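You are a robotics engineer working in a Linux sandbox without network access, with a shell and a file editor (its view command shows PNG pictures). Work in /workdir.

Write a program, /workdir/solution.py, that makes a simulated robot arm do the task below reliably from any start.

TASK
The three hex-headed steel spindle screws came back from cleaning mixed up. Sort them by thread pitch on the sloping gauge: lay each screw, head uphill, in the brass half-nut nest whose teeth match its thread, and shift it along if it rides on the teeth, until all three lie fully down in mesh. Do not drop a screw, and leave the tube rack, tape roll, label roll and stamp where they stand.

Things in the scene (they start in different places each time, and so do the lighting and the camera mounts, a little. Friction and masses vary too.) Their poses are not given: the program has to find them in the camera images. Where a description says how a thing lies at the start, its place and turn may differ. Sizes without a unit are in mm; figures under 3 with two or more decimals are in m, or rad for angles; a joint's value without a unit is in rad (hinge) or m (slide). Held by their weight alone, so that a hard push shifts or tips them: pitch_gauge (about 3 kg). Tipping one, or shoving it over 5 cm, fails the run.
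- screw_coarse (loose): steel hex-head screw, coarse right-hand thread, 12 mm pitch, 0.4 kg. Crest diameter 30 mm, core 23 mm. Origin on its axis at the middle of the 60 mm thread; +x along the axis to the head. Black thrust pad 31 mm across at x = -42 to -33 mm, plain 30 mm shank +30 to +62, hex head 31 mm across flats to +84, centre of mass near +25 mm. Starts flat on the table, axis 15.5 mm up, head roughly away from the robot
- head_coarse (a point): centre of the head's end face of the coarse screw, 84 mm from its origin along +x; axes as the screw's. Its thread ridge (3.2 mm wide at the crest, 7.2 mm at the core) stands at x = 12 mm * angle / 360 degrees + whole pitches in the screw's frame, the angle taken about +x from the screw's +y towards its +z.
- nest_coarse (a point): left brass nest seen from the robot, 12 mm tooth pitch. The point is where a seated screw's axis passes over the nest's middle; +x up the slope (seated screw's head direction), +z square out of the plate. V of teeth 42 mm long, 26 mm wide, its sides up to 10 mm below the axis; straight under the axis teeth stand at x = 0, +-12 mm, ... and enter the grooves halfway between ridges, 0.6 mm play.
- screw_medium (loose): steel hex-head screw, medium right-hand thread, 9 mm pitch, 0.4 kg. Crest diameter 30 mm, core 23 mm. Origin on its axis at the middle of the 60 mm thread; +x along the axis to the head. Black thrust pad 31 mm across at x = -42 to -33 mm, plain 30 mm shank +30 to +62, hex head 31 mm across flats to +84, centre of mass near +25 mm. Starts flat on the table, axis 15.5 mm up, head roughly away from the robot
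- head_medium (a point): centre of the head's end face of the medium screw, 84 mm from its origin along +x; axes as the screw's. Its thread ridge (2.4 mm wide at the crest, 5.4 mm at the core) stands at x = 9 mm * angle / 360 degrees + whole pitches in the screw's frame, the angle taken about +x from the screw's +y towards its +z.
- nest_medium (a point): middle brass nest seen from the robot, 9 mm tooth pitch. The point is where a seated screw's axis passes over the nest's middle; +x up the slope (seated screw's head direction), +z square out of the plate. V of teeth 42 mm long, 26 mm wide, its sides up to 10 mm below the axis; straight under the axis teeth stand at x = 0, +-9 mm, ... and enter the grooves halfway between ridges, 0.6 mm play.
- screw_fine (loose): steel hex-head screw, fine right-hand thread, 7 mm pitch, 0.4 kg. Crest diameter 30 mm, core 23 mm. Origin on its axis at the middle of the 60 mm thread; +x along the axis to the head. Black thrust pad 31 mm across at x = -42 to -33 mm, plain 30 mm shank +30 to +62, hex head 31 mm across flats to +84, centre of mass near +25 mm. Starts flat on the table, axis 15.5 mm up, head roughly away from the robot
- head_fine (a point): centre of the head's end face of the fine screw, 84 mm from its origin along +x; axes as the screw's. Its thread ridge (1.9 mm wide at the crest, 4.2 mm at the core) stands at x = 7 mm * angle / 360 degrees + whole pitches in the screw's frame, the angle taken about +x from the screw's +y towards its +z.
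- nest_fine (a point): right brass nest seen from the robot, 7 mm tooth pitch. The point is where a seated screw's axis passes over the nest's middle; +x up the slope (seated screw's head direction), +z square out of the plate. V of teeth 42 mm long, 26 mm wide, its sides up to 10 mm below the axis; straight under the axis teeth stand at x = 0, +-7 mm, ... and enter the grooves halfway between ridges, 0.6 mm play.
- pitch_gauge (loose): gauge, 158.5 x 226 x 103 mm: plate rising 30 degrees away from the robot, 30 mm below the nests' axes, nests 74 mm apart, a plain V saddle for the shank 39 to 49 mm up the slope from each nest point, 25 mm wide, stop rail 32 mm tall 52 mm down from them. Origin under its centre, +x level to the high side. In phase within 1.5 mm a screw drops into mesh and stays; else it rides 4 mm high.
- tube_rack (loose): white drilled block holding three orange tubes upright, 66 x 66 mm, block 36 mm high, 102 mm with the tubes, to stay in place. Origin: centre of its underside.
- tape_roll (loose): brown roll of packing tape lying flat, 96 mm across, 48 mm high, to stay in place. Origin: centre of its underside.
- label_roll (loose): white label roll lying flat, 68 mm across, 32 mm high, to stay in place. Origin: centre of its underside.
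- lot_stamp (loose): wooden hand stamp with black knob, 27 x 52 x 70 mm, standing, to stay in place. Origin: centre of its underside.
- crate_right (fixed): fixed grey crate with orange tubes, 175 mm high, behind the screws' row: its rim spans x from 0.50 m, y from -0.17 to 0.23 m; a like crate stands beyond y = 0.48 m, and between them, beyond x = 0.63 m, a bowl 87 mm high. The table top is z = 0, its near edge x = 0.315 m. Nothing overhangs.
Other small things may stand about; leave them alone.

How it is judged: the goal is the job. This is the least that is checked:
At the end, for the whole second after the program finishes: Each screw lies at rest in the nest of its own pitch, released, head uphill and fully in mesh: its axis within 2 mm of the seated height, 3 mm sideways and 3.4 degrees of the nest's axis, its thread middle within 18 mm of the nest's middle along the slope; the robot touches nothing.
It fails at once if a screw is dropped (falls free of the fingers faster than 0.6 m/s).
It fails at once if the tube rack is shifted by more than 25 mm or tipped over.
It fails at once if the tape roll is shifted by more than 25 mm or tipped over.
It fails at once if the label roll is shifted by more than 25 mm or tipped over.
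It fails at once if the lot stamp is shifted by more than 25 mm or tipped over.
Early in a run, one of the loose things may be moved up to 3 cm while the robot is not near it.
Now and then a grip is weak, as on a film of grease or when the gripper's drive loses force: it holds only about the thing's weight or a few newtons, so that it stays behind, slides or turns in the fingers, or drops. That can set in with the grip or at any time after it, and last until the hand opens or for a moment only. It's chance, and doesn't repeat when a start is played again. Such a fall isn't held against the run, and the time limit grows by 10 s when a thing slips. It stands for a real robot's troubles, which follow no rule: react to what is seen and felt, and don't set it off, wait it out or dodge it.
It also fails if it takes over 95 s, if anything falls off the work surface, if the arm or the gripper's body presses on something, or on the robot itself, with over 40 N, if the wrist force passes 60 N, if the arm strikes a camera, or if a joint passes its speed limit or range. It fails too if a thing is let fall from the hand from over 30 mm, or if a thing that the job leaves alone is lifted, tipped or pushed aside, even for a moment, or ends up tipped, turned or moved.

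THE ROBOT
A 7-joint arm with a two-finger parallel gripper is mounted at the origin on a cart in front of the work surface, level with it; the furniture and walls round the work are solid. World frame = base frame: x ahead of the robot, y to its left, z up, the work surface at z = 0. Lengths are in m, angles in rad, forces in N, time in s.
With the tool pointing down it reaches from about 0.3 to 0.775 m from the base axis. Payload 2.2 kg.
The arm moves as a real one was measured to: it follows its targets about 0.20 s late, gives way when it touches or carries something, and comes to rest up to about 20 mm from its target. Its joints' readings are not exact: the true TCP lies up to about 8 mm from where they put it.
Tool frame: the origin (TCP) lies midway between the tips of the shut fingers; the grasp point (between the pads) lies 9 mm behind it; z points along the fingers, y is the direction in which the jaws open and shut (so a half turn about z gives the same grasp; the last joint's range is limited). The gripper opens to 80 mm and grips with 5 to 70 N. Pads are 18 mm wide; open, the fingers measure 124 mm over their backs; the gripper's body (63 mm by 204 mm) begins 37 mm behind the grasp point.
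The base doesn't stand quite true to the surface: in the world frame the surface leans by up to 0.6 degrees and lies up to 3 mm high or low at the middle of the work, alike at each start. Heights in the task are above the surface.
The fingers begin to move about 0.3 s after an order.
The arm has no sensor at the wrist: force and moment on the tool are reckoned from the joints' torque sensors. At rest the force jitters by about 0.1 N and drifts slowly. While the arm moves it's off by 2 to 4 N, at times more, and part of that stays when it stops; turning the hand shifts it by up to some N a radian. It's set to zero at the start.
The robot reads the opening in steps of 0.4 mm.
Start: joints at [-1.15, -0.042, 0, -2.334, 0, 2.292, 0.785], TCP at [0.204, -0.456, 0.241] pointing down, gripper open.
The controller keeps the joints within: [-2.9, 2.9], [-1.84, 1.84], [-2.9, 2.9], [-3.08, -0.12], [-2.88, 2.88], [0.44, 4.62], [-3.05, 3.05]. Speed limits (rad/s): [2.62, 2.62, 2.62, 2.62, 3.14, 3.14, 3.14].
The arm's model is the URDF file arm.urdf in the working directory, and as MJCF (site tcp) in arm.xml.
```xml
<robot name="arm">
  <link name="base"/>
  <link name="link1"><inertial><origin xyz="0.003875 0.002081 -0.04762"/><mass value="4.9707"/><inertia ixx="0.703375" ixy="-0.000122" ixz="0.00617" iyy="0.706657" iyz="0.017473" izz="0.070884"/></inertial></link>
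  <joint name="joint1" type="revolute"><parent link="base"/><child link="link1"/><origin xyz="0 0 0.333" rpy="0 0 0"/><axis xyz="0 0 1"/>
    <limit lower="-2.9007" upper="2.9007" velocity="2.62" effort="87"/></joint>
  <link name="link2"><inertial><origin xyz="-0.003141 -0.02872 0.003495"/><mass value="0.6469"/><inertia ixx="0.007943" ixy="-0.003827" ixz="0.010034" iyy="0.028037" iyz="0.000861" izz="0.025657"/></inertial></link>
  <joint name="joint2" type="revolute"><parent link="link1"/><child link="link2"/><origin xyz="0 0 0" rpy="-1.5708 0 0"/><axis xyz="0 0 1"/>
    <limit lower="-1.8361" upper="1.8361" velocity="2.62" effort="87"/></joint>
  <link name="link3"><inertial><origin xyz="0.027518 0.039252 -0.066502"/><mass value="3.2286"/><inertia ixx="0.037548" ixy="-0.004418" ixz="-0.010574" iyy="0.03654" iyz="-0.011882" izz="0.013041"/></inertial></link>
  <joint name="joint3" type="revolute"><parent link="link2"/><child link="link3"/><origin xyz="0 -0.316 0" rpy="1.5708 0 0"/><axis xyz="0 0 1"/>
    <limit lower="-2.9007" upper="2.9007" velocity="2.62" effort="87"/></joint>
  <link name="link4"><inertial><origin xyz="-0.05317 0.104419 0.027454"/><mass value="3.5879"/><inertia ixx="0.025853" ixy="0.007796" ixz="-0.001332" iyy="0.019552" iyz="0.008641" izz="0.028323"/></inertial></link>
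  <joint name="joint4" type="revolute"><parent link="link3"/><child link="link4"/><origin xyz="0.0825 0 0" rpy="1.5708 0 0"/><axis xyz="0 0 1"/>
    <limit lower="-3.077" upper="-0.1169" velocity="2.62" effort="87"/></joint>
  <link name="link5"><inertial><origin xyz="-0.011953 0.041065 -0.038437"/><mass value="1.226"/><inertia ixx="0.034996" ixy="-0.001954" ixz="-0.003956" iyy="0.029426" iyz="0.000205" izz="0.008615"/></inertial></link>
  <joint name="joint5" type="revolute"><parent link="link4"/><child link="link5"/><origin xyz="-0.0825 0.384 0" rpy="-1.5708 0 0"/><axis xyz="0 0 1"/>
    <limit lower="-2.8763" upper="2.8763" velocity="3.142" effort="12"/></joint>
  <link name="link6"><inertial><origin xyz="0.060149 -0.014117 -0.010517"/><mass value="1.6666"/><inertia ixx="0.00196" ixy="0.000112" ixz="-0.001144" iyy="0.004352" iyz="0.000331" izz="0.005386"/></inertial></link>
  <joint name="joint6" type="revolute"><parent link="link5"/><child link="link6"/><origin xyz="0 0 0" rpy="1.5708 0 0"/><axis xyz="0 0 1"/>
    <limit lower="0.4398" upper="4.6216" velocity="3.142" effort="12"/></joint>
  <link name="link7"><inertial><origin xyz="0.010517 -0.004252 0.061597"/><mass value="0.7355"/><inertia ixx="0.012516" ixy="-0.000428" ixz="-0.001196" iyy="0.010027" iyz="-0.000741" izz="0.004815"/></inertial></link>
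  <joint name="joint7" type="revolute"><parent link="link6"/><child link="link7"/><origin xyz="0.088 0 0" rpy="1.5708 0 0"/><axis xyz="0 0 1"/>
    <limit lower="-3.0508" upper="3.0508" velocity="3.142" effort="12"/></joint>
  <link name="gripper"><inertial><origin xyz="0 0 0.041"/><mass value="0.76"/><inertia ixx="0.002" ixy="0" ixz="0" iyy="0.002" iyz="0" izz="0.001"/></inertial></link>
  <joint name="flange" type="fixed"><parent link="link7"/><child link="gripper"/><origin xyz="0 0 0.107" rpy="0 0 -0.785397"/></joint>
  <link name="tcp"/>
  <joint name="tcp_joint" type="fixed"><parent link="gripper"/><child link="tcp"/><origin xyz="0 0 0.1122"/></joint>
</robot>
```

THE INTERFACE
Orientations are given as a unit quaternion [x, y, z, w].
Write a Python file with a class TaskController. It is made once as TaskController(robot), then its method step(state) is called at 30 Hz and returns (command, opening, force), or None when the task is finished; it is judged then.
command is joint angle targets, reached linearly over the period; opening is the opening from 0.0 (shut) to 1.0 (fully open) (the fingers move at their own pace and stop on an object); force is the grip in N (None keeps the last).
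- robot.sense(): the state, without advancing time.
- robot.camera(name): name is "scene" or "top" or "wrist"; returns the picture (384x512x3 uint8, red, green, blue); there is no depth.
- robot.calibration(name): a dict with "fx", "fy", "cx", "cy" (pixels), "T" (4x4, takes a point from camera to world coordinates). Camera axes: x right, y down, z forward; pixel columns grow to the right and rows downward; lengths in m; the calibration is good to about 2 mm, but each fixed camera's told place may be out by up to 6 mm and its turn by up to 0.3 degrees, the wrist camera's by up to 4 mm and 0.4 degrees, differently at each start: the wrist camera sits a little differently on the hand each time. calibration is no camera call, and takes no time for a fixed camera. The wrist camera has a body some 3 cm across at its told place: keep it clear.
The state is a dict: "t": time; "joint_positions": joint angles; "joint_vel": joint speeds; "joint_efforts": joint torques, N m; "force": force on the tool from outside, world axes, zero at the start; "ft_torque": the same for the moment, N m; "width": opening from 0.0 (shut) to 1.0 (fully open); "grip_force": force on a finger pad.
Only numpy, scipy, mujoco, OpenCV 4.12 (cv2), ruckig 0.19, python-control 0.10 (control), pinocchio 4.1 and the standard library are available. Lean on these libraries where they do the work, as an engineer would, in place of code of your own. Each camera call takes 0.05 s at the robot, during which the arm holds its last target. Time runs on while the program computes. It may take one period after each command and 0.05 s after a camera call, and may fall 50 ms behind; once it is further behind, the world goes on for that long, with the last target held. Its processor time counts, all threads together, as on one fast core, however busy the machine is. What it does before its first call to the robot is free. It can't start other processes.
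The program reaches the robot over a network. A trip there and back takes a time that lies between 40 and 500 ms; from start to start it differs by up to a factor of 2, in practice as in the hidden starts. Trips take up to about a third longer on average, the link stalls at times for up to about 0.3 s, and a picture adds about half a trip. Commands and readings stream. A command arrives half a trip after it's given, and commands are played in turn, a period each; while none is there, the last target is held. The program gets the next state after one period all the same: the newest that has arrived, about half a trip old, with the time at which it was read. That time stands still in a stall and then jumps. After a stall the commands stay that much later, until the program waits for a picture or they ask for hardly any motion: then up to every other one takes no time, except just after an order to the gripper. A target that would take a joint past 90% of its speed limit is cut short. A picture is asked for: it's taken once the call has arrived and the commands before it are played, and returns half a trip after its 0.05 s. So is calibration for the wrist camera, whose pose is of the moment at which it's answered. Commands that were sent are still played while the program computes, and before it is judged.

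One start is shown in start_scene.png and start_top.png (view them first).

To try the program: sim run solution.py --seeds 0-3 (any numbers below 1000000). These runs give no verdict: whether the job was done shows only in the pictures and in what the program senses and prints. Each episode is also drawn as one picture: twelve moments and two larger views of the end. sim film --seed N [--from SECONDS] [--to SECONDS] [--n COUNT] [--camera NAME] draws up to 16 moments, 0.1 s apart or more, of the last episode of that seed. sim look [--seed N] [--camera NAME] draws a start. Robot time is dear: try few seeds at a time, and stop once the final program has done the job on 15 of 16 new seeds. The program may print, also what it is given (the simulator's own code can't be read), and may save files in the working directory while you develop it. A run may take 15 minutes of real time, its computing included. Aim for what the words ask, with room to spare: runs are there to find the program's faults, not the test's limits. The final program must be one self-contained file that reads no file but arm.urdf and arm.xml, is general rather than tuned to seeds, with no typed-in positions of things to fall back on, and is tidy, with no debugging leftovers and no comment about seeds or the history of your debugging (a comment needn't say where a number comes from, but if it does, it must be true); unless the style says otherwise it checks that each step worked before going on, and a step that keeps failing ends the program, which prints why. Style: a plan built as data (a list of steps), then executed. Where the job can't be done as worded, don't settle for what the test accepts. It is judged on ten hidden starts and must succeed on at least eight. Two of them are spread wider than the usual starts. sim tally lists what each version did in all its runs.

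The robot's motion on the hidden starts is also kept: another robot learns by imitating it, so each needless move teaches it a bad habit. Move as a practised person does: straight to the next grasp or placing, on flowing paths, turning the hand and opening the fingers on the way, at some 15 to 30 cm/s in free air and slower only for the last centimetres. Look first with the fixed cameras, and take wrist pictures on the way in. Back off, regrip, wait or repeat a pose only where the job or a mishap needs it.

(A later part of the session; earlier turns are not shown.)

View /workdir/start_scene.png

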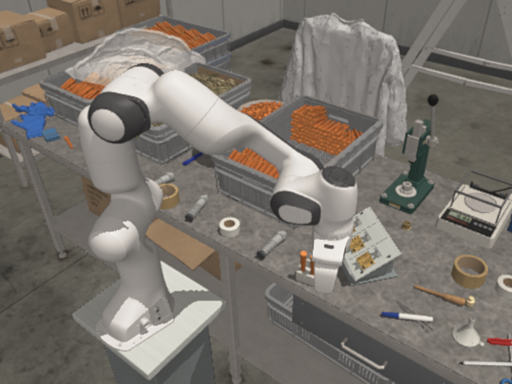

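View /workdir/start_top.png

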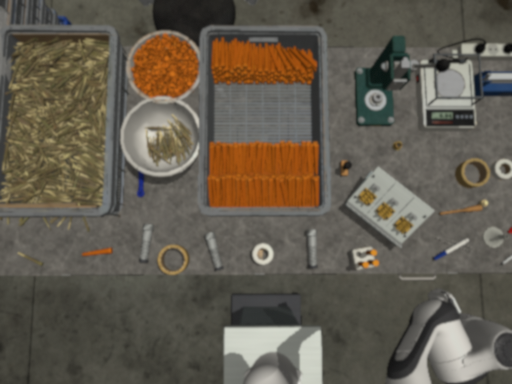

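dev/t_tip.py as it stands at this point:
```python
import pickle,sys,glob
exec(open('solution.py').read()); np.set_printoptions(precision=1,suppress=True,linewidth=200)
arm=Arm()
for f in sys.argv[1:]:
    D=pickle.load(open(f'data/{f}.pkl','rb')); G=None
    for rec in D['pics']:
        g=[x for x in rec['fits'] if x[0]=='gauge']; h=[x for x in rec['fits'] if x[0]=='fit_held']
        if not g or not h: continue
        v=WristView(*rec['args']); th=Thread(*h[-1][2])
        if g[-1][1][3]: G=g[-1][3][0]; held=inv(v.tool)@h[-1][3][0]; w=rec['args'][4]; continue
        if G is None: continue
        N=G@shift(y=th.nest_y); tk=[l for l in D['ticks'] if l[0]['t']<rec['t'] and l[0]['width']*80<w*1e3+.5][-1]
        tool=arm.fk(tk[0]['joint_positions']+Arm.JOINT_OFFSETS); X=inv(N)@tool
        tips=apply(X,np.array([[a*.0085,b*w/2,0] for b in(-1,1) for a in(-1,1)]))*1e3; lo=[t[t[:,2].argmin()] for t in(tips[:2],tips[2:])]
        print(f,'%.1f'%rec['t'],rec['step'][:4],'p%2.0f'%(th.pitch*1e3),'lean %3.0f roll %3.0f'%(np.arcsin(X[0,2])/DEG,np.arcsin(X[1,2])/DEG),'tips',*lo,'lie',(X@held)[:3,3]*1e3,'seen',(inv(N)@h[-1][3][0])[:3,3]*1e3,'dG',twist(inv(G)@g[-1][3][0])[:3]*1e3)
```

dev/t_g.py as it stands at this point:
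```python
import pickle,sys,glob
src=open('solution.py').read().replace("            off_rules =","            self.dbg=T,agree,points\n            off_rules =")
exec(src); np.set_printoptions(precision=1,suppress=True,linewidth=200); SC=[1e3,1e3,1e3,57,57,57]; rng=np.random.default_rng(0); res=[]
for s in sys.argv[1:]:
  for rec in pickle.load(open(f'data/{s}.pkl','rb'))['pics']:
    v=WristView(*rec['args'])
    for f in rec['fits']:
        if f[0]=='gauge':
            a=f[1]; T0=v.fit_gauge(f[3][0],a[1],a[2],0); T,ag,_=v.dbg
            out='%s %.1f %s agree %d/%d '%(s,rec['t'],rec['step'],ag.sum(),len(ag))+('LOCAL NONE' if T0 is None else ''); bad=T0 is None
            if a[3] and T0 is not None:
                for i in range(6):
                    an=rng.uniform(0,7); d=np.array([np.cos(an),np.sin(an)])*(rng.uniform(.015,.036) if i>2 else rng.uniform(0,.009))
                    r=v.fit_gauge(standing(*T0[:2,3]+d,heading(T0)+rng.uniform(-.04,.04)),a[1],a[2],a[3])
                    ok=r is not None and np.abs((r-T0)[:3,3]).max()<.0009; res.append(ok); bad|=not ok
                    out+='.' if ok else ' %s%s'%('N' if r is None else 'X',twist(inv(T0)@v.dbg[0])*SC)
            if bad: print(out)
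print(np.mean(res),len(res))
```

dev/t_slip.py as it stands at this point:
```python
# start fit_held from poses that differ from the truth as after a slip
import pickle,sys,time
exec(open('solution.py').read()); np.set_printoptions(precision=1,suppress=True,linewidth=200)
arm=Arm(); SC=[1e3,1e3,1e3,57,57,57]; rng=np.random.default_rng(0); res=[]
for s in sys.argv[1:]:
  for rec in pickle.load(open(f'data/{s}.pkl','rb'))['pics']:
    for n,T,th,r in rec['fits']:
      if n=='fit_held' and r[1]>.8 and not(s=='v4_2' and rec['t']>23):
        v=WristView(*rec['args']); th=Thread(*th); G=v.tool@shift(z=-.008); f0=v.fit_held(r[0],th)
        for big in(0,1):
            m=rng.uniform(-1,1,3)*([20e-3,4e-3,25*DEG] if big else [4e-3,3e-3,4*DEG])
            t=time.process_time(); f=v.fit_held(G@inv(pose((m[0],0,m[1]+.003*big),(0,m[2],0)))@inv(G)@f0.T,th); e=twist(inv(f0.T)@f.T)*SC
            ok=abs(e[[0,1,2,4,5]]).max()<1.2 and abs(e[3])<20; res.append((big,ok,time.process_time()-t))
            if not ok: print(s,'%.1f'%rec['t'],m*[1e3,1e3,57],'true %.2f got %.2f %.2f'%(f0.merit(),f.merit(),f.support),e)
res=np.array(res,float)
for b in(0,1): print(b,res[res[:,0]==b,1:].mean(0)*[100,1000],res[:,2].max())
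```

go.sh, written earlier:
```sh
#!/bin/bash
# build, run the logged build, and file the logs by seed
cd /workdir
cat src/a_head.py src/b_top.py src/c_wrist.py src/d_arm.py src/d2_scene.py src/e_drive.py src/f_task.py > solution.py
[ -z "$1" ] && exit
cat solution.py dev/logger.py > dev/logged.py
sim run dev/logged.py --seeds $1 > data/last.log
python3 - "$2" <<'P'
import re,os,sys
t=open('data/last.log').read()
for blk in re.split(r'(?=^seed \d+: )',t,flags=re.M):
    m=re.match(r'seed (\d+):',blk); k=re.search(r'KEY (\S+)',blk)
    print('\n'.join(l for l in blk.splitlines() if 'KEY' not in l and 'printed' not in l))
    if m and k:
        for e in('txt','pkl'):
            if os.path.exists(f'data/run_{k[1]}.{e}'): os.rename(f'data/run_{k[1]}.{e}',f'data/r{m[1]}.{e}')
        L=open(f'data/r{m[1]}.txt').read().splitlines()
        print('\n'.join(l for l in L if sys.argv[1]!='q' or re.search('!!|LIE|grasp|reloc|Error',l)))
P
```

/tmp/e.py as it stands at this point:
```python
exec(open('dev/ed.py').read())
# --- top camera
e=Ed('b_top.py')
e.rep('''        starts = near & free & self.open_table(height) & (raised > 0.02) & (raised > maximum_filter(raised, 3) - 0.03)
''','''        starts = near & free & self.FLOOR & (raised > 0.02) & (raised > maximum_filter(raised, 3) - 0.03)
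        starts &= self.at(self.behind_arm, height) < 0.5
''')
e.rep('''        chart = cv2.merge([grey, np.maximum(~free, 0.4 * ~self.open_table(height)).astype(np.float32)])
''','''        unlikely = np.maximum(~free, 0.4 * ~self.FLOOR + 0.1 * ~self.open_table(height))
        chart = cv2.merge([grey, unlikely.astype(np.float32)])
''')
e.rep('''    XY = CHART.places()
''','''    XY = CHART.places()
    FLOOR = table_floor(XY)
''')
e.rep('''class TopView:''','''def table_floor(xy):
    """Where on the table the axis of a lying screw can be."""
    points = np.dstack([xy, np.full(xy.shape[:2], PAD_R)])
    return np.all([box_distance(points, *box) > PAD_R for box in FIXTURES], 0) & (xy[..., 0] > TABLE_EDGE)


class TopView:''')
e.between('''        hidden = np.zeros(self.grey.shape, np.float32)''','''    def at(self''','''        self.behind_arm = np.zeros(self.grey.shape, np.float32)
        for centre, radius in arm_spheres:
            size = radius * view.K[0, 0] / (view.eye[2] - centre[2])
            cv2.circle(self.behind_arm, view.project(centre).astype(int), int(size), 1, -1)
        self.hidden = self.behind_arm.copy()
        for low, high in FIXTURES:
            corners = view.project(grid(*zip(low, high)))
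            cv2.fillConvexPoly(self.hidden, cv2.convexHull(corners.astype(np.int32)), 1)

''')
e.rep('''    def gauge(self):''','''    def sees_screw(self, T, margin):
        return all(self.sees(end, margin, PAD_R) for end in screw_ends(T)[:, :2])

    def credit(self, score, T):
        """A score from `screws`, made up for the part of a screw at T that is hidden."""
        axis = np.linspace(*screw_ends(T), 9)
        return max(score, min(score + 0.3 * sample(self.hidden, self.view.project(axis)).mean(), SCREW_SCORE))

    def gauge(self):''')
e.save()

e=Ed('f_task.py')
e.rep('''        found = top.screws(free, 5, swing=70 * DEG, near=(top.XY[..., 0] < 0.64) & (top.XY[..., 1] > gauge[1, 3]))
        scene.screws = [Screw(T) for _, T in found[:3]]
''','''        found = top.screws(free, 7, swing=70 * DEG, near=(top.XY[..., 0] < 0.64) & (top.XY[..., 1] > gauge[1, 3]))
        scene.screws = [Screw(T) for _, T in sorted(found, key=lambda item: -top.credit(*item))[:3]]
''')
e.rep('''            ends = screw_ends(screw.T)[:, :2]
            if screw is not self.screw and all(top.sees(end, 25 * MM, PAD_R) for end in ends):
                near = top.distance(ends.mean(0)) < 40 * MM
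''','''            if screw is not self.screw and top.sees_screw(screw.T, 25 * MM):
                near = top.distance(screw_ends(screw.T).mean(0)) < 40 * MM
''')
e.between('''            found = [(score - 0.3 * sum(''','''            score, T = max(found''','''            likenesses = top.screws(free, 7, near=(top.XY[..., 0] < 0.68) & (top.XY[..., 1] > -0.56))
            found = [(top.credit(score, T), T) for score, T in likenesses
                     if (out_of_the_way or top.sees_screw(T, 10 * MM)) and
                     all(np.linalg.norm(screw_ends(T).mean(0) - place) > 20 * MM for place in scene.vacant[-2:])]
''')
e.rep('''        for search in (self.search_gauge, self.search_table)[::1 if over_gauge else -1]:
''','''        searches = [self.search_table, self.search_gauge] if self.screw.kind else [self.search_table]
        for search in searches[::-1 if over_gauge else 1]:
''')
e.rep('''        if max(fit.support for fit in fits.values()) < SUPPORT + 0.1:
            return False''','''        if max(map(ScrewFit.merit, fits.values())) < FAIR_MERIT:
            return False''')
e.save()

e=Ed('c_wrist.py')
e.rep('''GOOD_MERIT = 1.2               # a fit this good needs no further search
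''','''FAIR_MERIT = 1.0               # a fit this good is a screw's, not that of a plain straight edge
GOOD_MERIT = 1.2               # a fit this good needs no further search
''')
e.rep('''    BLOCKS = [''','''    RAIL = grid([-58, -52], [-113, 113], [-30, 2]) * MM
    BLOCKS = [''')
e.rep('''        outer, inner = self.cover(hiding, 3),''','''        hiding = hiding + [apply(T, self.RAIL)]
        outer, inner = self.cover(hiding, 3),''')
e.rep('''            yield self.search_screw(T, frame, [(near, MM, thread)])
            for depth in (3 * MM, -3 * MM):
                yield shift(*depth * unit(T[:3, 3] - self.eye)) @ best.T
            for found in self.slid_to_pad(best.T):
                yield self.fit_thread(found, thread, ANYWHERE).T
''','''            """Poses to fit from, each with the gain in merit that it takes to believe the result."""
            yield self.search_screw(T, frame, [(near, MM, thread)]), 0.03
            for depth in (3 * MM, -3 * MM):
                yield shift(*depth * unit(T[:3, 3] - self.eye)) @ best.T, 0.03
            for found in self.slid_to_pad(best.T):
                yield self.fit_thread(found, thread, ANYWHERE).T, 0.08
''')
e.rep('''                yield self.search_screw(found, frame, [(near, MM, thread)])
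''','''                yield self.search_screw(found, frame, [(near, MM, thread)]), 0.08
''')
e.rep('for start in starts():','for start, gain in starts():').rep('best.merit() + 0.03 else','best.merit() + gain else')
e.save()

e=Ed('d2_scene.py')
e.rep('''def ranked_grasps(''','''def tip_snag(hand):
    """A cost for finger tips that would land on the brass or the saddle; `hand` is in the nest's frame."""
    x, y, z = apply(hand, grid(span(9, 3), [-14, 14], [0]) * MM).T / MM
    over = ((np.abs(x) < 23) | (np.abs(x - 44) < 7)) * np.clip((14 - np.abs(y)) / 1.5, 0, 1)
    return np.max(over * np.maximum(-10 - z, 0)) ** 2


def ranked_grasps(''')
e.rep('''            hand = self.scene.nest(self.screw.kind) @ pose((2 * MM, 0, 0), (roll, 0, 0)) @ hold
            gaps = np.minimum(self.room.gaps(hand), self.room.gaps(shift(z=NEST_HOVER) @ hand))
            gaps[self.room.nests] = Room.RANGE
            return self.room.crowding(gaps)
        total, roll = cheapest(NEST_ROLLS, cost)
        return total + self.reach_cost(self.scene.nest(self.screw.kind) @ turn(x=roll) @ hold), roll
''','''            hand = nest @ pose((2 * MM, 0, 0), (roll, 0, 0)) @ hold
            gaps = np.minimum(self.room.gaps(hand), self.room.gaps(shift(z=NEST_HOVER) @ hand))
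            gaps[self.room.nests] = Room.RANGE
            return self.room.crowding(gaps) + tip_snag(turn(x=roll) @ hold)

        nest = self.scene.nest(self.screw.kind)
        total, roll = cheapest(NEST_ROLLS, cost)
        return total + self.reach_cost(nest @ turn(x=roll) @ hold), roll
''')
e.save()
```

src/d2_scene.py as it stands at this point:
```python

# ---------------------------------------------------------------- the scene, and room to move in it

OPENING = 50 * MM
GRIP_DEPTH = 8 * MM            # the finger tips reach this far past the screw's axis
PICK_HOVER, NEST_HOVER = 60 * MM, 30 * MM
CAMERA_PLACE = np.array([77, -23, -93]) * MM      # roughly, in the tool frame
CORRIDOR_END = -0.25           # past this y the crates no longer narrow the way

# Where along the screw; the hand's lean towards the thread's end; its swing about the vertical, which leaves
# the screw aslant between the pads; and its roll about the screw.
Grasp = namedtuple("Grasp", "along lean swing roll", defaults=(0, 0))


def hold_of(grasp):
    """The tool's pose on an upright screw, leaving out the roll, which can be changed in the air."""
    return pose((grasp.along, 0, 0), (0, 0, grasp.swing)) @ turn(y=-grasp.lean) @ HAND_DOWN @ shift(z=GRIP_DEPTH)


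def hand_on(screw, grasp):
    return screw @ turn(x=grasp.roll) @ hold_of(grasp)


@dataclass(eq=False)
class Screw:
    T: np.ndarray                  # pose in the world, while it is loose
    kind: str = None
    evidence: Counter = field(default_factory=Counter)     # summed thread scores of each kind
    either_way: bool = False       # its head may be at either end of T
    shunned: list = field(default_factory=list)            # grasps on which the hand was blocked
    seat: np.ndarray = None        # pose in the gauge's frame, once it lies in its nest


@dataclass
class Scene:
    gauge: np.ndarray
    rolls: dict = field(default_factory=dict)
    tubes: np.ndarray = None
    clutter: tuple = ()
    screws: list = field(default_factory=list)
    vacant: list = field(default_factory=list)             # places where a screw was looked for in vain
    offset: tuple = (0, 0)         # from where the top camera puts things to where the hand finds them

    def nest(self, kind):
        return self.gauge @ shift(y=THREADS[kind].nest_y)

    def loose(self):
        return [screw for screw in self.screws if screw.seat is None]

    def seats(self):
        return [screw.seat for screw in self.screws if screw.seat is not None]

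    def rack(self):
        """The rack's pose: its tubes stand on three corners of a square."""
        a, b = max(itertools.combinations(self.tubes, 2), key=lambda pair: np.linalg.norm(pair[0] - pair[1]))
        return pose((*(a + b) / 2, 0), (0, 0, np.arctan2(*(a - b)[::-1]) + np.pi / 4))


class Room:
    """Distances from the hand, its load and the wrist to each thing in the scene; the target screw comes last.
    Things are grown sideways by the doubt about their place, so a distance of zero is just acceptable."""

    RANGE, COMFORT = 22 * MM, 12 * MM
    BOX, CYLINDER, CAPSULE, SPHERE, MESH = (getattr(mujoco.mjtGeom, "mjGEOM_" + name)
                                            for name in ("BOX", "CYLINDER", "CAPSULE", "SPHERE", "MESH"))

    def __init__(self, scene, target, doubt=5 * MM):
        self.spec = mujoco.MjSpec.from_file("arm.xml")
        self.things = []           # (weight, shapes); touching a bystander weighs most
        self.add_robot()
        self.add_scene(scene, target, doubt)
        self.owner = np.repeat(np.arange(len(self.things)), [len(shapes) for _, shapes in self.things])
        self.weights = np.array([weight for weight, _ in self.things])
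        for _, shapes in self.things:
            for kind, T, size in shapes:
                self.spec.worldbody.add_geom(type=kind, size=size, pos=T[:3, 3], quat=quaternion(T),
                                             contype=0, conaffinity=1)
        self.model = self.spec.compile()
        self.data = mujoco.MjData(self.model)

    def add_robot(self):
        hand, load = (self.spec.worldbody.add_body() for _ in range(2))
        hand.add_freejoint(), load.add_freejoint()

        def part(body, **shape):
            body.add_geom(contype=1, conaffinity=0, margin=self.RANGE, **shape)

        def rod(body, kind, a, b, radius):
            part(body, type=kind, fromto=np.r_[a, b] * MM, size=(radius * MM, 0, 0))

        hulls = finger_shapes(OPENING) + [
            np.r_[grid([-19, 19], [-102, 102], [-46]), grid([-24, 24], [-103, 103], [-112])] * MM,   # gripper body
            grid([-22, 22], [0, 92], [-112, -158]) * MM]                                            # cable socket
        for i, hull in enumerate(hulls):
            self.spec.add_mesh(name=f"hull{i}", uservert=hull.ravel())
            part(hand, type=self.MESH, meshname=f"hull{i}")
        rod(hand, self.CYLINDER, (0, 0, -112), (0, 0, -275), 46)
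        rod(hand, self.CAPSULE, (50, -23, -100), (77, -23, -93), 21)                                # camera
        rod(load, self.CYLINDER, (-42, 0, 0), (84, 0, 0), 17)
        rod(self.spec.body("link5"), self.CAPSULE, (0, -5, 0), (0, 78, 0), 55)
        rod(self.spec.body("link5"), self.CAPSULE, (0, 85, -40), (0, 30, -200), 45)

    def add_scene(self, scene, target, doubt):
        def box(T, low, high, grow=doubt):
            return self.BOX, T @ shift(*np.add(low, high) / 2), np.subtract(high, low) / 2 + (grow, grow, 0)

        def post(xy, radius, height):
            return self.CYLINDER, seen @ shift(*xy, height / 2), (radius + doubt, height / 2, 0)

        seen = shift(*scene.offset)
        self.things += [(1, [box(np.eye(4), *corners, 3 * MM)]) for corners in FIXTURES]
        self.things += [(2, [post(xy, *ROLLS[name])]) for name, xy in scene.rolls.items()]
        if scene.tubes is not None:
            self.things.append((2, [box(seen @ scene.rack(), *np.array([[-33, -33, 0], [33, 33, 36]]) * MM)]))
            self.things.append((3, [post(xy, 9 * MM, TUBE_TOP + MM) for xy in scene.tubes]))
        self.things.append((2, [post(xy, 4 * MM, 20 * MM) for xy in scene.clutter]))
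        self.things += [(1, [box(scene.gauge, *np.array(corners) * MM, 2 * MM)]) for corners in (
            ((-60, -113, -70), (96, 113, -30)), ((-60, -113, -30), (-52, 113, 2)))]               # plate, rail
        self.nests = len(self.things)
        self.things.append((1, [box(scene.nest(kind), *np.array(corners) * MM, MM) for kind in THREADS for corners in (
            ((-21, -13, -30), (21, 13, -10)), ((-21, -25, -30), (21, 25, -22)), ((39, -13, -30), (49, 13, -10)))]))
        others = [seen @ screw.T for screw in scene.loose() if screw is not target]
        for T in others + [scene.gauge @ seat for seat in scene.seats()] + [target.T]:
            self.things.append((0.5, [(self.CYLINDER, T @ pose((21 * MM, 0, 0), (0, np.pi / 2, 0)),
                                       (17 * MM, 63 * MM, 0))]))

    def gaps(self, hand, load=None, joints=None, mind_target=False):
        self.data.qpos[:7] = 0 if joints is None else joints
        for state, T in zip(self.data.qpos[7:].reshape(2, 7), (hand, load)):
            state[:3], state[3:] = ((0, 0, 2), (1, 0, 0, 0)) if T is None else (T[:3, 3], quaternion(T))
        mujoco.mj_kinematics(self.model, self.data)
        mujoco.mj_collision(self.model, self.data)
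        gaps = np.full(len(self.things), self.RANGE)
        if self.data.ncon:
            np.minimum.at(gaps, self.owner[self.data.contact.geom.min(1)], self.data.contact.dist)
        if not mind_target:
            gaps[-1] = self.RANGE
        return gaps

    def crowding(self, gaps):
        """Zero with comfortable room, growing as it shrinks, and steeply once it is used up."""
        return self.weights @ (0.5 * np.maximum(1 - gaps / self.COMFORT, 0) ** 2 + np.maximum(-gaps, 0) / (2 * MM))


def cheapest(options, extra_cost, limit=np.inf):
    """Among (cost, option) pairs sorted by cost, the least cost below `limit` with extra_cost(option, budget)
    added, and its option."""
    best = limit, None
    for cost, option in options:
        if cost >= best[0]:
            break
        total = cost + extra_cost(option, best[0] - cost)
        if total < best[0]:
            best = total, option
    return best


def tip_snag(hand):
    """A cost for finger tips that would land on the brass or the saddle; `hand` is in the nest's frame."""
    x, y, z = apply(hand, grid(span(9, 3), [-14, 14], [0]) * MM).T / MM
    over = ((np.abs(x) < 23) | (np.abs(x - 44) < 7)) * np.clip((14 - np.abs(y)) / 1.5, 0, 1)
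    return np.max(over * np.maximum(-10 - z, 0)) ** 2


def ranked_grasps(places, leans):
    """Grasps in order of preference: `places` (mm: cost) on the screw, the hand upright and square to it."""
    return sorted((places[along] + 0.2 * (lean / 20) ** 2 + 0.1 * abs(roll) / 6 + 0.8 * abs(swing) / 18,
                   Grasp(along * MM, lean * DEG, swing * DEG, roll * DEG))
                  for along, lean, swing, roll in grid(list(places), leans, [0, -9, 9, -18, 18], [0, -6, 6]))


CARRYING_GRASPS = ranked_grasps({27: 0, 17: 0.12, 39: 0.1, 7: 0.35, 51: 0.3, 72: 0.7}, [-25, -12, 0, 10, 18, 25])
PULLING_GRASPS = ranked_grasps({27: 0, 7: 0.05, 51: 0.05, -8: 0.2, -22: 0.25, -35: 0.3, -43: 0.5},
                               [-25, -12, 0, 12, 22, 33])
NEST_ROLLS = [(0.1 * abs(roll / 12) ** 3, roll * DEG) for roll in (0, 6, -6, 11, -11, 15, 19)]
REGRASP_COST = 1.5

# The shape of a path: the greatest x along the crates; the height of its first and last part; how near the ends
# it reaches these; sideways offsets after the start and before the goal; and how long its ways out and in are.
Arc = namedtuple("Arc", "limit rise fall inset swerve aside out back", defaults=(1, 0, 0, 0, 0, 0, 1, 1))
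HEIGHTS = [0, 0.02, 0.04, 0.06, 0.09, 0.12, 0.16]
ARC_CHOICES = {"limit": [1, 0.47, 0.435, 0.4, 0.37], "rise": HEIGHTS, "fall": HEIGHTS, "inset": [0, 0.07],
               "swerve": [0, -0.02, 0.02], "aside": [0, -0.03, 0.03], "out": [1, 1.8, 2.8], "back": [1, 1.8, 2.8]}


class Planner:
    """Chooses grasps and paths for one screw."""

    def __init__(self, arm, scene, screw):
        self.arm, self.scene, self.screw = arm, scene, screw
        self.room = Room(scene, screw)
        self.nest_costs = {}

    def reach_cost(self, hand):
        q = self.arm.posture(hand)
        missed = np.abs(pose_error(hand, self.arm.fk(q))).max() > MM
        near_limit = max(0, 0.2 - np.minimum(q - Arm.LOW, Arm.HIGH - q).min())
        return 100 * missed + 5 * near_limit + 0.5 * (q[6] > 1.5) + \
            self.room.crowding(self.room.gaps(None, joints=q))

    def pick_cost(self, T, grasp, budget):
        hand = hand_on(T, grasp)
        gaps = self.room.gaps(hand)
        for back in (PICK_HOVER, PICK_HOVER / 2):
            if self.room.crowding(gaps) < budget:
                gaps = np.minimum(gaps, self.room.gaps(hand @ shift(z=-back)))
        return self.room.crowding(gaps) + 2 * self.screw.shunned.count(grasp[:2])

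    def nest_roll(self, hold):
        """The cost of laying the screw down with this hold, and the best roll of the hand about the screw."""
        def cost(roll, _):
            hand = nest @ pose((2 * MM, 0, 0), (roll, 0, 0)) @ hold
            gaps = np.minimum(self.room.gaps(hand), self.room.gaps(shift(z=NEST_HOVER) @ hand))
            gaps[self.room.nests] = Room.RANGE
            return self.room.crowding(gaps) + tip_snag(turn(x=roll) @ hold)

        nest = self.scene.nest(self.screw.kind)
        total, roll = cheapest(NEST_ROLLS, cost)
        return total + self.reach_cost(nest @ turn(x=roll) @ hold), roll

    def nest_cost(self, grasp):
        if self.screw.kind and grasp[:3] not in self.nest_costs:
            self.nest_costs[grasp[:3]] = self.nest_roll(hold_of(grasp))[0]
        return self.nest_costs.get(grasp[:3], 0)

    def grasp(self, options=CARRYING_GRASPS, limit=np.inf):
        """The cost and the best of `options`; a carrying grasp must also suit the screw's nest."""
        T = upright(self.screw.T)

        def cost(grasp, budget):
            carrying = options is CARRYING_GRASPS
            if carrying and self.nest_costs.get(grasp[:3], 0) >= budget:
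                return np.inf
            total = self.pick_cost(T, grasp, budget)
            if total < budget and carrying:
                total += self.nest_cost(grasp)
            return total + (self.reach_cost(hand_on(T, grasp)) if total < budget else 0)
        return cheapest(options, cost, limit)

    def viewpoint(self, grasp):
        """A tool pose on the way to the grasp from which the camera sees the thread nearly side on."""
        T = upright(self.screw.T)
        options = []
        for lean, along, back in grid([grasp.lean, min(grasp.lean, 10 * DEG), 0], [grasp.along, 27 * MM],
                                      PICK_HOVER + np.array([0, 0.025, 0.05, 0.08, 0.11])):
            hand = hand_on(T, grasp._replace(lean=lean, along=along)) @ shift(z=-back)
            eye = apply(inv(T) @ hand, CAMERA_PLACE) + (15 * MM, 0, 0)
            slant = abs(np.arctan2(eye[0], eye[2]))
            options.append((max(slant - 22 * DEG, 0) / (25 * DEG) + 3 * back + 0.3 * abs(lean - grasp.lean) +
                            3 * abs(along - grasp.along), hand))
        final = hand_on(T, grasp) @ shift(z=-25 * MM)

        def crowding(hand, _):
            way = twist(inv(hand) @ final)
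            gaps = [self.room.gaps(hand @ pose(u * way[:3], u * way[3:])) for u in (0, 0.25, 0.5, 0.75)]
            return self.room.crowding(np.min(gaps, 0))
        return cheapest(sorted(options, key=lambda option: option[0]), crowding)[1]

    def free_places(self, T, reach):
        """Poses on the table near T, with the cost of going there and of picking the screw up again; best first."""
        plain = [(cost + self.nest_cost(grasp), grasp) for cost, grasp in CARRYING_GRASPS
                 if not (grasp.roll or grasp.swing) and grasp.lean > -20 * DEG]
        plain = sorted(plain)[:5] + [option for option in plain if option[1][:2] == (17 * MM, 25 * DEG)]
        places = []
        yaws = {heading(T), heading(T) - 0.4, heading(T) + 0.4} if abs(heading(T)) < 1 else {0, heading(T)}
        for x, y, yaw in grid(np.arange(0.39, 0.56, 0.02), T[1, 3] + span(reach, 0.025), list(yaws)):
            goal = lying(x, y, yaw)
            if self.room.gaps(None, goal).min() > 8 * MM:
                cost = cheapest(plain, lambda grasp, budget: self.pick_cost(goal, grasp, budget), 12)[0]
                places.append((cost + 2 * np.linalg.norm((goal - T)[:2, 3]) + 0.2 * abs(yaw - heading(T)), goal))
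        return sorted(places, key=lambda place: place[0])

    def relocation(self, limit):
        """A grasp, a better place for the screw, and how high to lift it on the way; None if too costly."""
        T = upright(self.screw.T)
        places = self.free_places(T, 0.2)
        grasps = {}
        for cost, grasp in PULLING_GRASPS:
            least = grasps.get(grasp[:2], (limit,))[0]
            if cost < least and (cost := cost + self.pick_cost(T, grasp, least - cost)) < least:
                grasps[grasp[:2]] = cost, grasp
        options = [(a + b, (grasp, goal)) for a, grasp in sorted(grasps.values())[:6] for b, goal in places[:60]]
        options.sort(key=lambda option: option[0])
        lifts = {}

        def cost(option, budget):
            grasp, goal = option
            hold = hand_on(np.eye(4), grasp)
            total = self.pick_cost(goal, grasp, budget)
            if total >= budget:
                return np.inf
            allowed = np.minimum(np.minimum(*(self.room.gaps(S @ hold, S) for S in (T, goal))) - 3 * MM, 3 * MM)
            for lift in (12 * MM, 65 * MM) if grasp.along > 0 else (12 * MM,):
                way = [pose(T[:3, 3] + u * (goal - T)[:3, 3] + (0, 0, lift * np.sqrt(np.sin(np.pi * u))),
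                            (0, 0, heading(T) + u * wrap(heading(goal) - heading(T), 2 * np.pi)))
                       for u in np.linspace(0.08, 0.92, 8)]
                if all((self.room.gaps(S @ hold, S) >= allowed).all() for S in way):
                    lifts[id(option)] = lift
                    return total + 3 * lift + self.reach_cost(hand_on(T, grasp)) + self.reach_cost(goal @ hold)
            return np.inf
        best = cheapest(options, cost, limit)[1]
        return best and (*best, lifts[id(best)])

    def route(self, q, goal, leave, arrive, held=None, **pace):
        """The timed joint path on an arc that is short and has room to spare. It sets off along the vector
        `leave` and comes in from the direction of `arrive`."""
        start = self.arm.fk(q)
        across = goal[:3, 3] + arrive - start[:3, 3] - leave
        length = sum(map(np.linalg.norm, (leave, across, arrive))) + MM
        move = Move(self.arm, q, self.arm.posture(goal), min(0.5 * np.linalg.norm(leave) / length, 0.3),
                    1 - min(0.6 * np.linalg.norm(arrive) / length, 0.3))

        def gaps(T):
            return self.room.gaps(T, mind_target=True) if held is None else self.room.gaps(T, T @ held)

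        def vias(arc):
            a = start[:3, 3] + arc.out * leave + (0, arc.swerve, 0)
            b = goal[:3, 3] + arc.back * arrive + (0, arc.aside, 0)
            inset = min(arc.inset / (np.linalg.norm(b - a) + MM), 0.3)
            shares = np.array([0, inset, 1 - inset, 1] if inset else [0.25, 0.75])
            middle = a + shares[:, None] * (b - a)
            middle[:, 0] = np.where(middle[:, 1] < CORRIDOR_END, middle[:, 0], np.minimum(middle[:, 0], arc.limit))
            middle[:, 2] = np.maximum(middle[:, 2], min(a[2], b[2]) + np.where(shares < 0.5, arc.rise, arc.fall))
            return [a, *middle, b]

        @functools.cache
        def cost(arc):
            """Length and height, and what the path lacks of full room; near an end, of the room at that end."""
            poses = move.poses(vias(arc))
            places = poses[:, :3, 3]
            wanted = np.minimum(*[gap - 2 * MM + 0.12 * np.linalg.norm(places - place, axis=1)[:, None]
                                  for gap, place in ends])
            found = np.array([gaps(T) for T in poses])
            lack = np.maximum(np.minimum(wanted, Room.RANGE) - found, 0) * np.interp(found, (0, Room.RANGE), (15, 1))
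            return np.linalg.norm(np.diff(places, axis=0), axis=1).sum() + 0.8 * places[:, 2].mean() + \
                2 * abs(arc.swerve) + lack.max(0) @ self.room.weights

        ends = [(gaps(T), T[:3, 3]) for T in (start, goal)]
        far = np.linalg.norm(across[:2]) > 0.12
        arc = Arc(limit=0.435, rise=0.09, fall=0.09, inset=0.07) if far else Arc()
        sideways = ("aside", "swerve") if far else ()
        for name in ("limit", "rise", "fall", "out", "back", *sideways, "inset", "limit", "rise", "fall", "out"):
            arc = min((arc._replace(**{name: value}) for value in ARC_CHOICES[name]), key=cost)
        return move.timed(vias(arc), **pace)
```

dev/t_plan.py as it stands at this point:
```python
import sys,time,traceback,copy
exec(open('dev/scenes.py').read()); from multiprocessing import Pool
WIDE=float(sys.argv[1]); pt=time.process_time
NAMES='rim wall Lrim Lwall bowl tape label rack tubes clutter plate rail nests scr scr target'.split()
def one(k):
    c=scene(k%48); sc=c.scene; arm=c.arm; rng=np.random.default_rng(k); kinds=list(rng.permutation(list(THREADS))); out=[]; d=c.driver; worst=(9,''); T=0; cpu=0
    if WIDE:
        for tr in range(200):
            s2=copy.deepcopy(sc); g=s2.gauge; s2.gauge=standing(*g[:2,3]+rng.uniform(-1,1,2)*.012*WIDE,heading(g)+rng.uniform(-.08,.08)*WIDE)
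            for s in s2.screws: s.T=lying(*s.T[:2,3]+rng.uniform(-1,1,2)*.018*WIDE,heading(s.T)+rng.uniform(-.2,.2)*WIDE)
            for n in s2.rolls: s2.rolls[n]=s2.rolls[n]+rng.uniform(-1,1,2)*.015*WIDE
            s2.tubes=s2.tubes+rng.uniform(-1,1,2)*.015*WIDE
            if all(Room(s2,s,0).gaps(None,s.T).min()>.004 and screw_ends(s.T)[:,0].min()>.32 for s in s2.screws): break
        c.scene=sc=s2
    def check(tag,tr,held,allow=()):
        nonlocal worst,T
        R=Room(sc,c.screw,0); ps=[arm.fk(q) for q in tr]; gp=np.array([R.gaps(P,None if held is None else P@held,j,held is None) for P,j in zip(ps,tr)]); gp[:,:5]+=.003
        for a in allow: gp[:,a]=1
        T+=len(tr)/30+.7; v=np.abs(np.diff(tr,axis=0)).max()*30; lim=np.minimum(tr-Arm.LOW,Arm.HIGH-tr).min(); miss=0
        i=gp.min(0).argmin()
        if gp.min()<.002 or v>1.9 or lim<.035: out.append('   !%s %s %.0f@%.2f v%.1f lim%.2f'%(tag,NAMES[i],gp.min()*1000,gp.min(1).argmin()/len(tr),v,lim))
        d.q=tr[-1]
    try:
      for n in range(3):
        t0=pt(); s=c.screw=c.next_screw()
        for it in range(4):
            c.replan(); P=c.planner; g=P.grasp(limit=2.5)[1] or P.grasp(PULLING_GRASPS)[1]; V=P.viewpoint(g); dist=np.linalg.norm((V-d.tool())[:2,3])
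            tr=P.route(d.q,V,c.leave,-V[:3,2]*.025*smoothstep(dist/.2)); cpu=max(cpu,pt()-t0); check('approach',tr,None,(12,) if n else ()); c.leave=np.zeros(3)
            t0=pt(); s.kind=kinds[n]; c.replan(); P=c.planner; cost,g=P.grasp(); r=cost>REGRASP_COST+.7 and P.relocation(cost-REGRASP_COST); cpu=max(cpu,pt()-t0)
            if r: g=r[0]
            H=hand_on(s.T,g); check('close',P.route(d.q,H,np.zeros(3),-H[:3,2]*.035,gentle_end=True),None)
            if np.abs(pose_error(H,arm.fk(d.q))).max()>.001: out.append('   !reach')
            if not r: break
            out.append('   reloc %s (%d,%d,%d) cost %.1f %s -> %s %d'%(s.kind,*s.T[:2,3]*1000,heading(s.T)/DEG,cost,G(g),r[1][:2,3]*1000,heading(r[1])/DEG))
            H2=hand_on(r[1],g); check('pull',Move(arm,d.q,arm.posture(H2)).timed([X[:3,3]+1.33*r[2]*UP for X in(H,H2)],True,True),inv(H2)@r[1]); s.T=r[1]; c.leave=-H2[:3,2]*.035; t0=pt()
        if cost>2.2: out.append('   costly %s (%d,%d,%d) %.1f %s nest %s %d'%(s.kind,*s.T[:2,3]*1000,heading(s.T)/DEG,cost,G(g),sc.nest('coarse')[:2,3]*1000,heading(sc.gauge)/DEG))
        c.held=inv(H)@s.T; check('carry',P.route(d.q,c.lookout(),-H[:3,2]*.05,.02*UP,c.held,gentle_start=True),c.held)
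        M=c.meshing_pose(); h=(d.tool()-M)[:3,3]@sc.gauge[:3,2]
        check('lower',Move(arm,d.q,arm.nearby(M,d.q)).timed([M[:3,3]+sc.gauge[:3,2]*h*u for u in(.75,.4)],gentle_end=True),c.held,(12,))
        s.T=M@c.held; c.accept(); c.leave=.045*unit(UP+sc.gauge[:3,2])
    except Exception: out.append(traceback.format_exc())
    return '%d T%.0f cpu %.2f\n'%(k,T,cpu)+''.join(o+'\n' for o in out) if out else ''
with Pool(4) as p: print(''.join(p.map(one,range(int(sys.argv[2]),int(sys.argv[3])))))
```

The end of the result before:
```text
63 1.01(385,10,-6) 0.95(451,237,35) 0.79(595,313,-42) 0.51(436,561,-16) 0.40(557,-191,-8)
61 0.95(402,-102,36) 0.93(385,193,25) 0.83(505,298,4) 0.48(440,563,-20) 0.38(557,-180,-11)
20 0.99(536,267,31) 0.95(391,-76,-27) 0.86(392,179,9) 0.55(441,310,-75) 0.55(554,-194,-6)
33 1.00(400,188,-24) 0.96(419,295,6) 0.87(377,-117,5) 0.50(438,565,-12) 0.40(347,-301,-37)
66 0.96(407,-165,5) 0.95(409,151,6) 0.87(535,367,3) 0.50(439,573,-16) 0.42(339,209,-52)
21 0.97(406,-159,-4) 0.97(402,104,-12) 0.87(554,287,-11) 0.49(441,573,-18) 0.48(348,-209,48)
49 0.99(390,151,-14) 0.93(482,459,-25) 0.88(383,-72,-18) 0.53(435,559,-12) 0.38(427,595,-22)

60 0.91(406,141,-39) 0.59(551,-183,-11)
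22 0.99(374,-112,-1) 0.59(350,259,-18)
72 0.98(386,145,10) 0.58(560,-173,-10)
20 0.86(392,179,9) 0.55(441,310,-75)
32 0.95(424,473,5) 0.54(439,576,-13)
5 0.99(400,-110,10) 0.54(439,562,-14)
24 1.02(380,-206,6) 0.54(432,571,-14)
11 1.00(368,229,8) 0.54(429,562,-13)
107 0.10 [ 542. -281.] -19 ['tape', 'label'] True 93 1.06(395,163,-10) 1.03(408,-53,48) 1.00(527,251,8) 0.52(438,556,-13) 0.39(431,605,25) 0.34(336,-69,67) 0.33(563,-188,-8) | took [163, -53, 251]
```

```bash
cd /workdir && cat > /tmp/e.py <<'EOF'
exec(open('dev/ed.py').read())
e=Ed('f_task.py')
e.between('''            found = [(top.credit(score, T), T)''','''            score, T = max(found''','''            found = [(top.credit(score, T) - 0.3 * scene.misses_near(T), T) for score, T in likenesses
                     if out_of_the_way or top.sees_screw(T, 10 * MM)]
''')
e.save()
e=Ed('d2_scene.py')
e.rep('''    def rack(self):''','''    def misses_near(self, T):
        return sum(np.linalg.norm(screw_ends(T).mean(0) - place) < 20 * MM for place in self.vacant)

    def rack(self):''')
e.save()
EOF
python3 /tmp/e.py; dev/go.sh; export OMP_NUM_THREADS=1; sed -i 's/c=scene(k%48)/c=scene(k if k>=100 else k%48)/; s/if cost>2.2:/if cost>1.5:/' dev/t_plan.py; python3 dev/t_plan.py 0 200 224; python3 dev/t_plan.py 0 107 108; python3 dev/t_plan.py 0 0 48 | grep -c reloc;  python3 dev/t_tip.py v8_104 >/dev/null; python3 dev/t_g.py v8_104 r102 r103 r30 r34 r25 v7_16 v7_17 v7_18 v7_19 v7_20 v7_22 v7_23; python3 dev/t_slip.py v8_104 r102 r103 r34 v7_16 v7_17
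```

```text
200 T34 cpu 0.25
   costly medium (482,459,-25) 1.5 (7, 18, 18, 0) nest [ 561. -274.] -34
204 T35 cpu 0.28
   costly coarse (496,398,-1) 1.5 (27, -25, -18, 6) nest [ 561. -263.] -33
206 T41 cpu 0.69
   !close wall 1@0.98 v1.4 lim0.71
   reloc coarse (557,273,18) cost 38.1 (-43, 22, -18, -6) -> [530. 373.] -3
   !pull bowl -12@0.12 v1.4 lim0.82
   !approach Lrim -6@0.52 v1.4 lim1.00
207 T40 cpu 0.67
   reloc coarse (521,285,-11) cost 12.2 (-22, 12, 0, 0) -> [490. 361.] -11
208 T38 cpu 0.43
   reloc fine (498,266,20) cost 2.6 (-22, 12, -9, 0) -> [490. 342.] 20
209 T40 cpu 0.68
   !close wall -1@0.98 v1.4 lim0.69
   reloc coarse (549,261,18) cost 43.8 (-43, 22, -18, -6) -> [530. 361.] -3
   !pull bowl -5@0.13 v1.4 lim0.78
211 T34 cpu 0.15
   !carry rim 1@0.84 v1.3 lim0.25
212 T38 cpu 0.21
   !close rim -9@0.79 v2.0 lim0.06
   costly coarse (505,298,4) 1.9 (7, 10, -18, -6) nest [ 537. -287.] -17
214 T43 cpu 0.61
   !approach scr -0@0.12 v1.7 lim0.52
   reloc medium (595,313,-42) cost 16.3 (-35, 12, 18, 0) -> [490. 314.] -42
   !pull bowl -34@0.24 v0.9 lim0.93
215 T40 cpu 0.49
   reloc fine (544,303,6) cost 9.7 (-43, 12, -9, 0) -> [530. 353.] 6
   !pull bowl 1@0.00 v0.4 lim0.91
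217 T33 cpu 0.75
   costly coarse (407,-165,5) 2.6 (72, 18, -18, 0) nest [ 559. -253.] -21
   !lower scr -2@0.97 v0.6 lim0.79
220 T34 cpu 0.21
   costly coarse (494,280,11) 1.7 (7, 10, -18, -6) nest [ 549. -292.] -13
222 T33 cpu 0.30
   !lower rim 1@0.36 v0.2 lim0.22
   !approach rim 1@0.15 v1.4 lim0.17
223 T38 cpu 0.50
   reloc medium (422,-191,-29) cost 3.5 (-35, 0, 0, 0) -> [ 390. -141.] -29

107 T45 cpu 0.58
   !close target 1@0.80 v1.4 lim0.28
   costly medium (408,-53,48) 1.9 (72, 18, -18, 0) nest [ 542. -281.] -18
   reloc coarse (527,251,8) cost 27.3 (-43, 12, 0, -6) -> [530. 352.] 8

11
v8_104 24.1 seat agree 2/2 LOCAL NONE
v8_104 28.4 release agree 2/2 LOCAL NONE
r103 23.4 seat agree 67/71 ..... N[-12.2 -32.8   7.4  -0.3  -0.   -0.3]
r103 35.3 release agree 24/40 LOCAL NONE
0.9958333333333333 240
v8_104 16.9 [-15.    1.4   7.3] true 1.28 got 1.27 0.89 [  0.1   0.1  -0.1 -58.    0.    0.1]
v8_104 21.5 [19.2  1.5  7.5] true 1.16 got 1.14 0.85 [   0.1    0.1   -0.2 -148.5   -0.1    0.2]
v8_104 34.2 [15.6 -2.2  6.1] true 1.36 got 1.18 0.78 [12.1 -0.  -0.   3.4 -0.4 -0.3]
v8_104 39.3 [ 11.9  -2.2 -22.3] true 1.40 got 1.14 0.75 [12.   0.  -0.   1.4  0.2  0.2]
r102 23.9 [17.3 -3.1 11.4] true 1.27 got 1.13 0.79 [-12.1  -0.1   0.3   0.2  -0.    0.1]
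r34 29.9 [-17.1  -0.   12.1] true 1.37 got 1.26 0.83 [-12.   -0.1  -0.    1.8  -0.    0.1]
v7_16 20.4 [-1.1 -0.5  0.3] true 1.22 got 1.21 0.82 [-1.1  0.1 -0.1  1.4  1.2  1.1]
v7_17 27.5 [ 1.6 -1.  -2.6] true 1.14 got 1.10 0.76 [ 0.1 -0.2  0.2  1.1  1.3  1.1]
0 [96.4 40.1] 0.3162777429999988
1 [89.1 91.7] 0.3162777429999988
```

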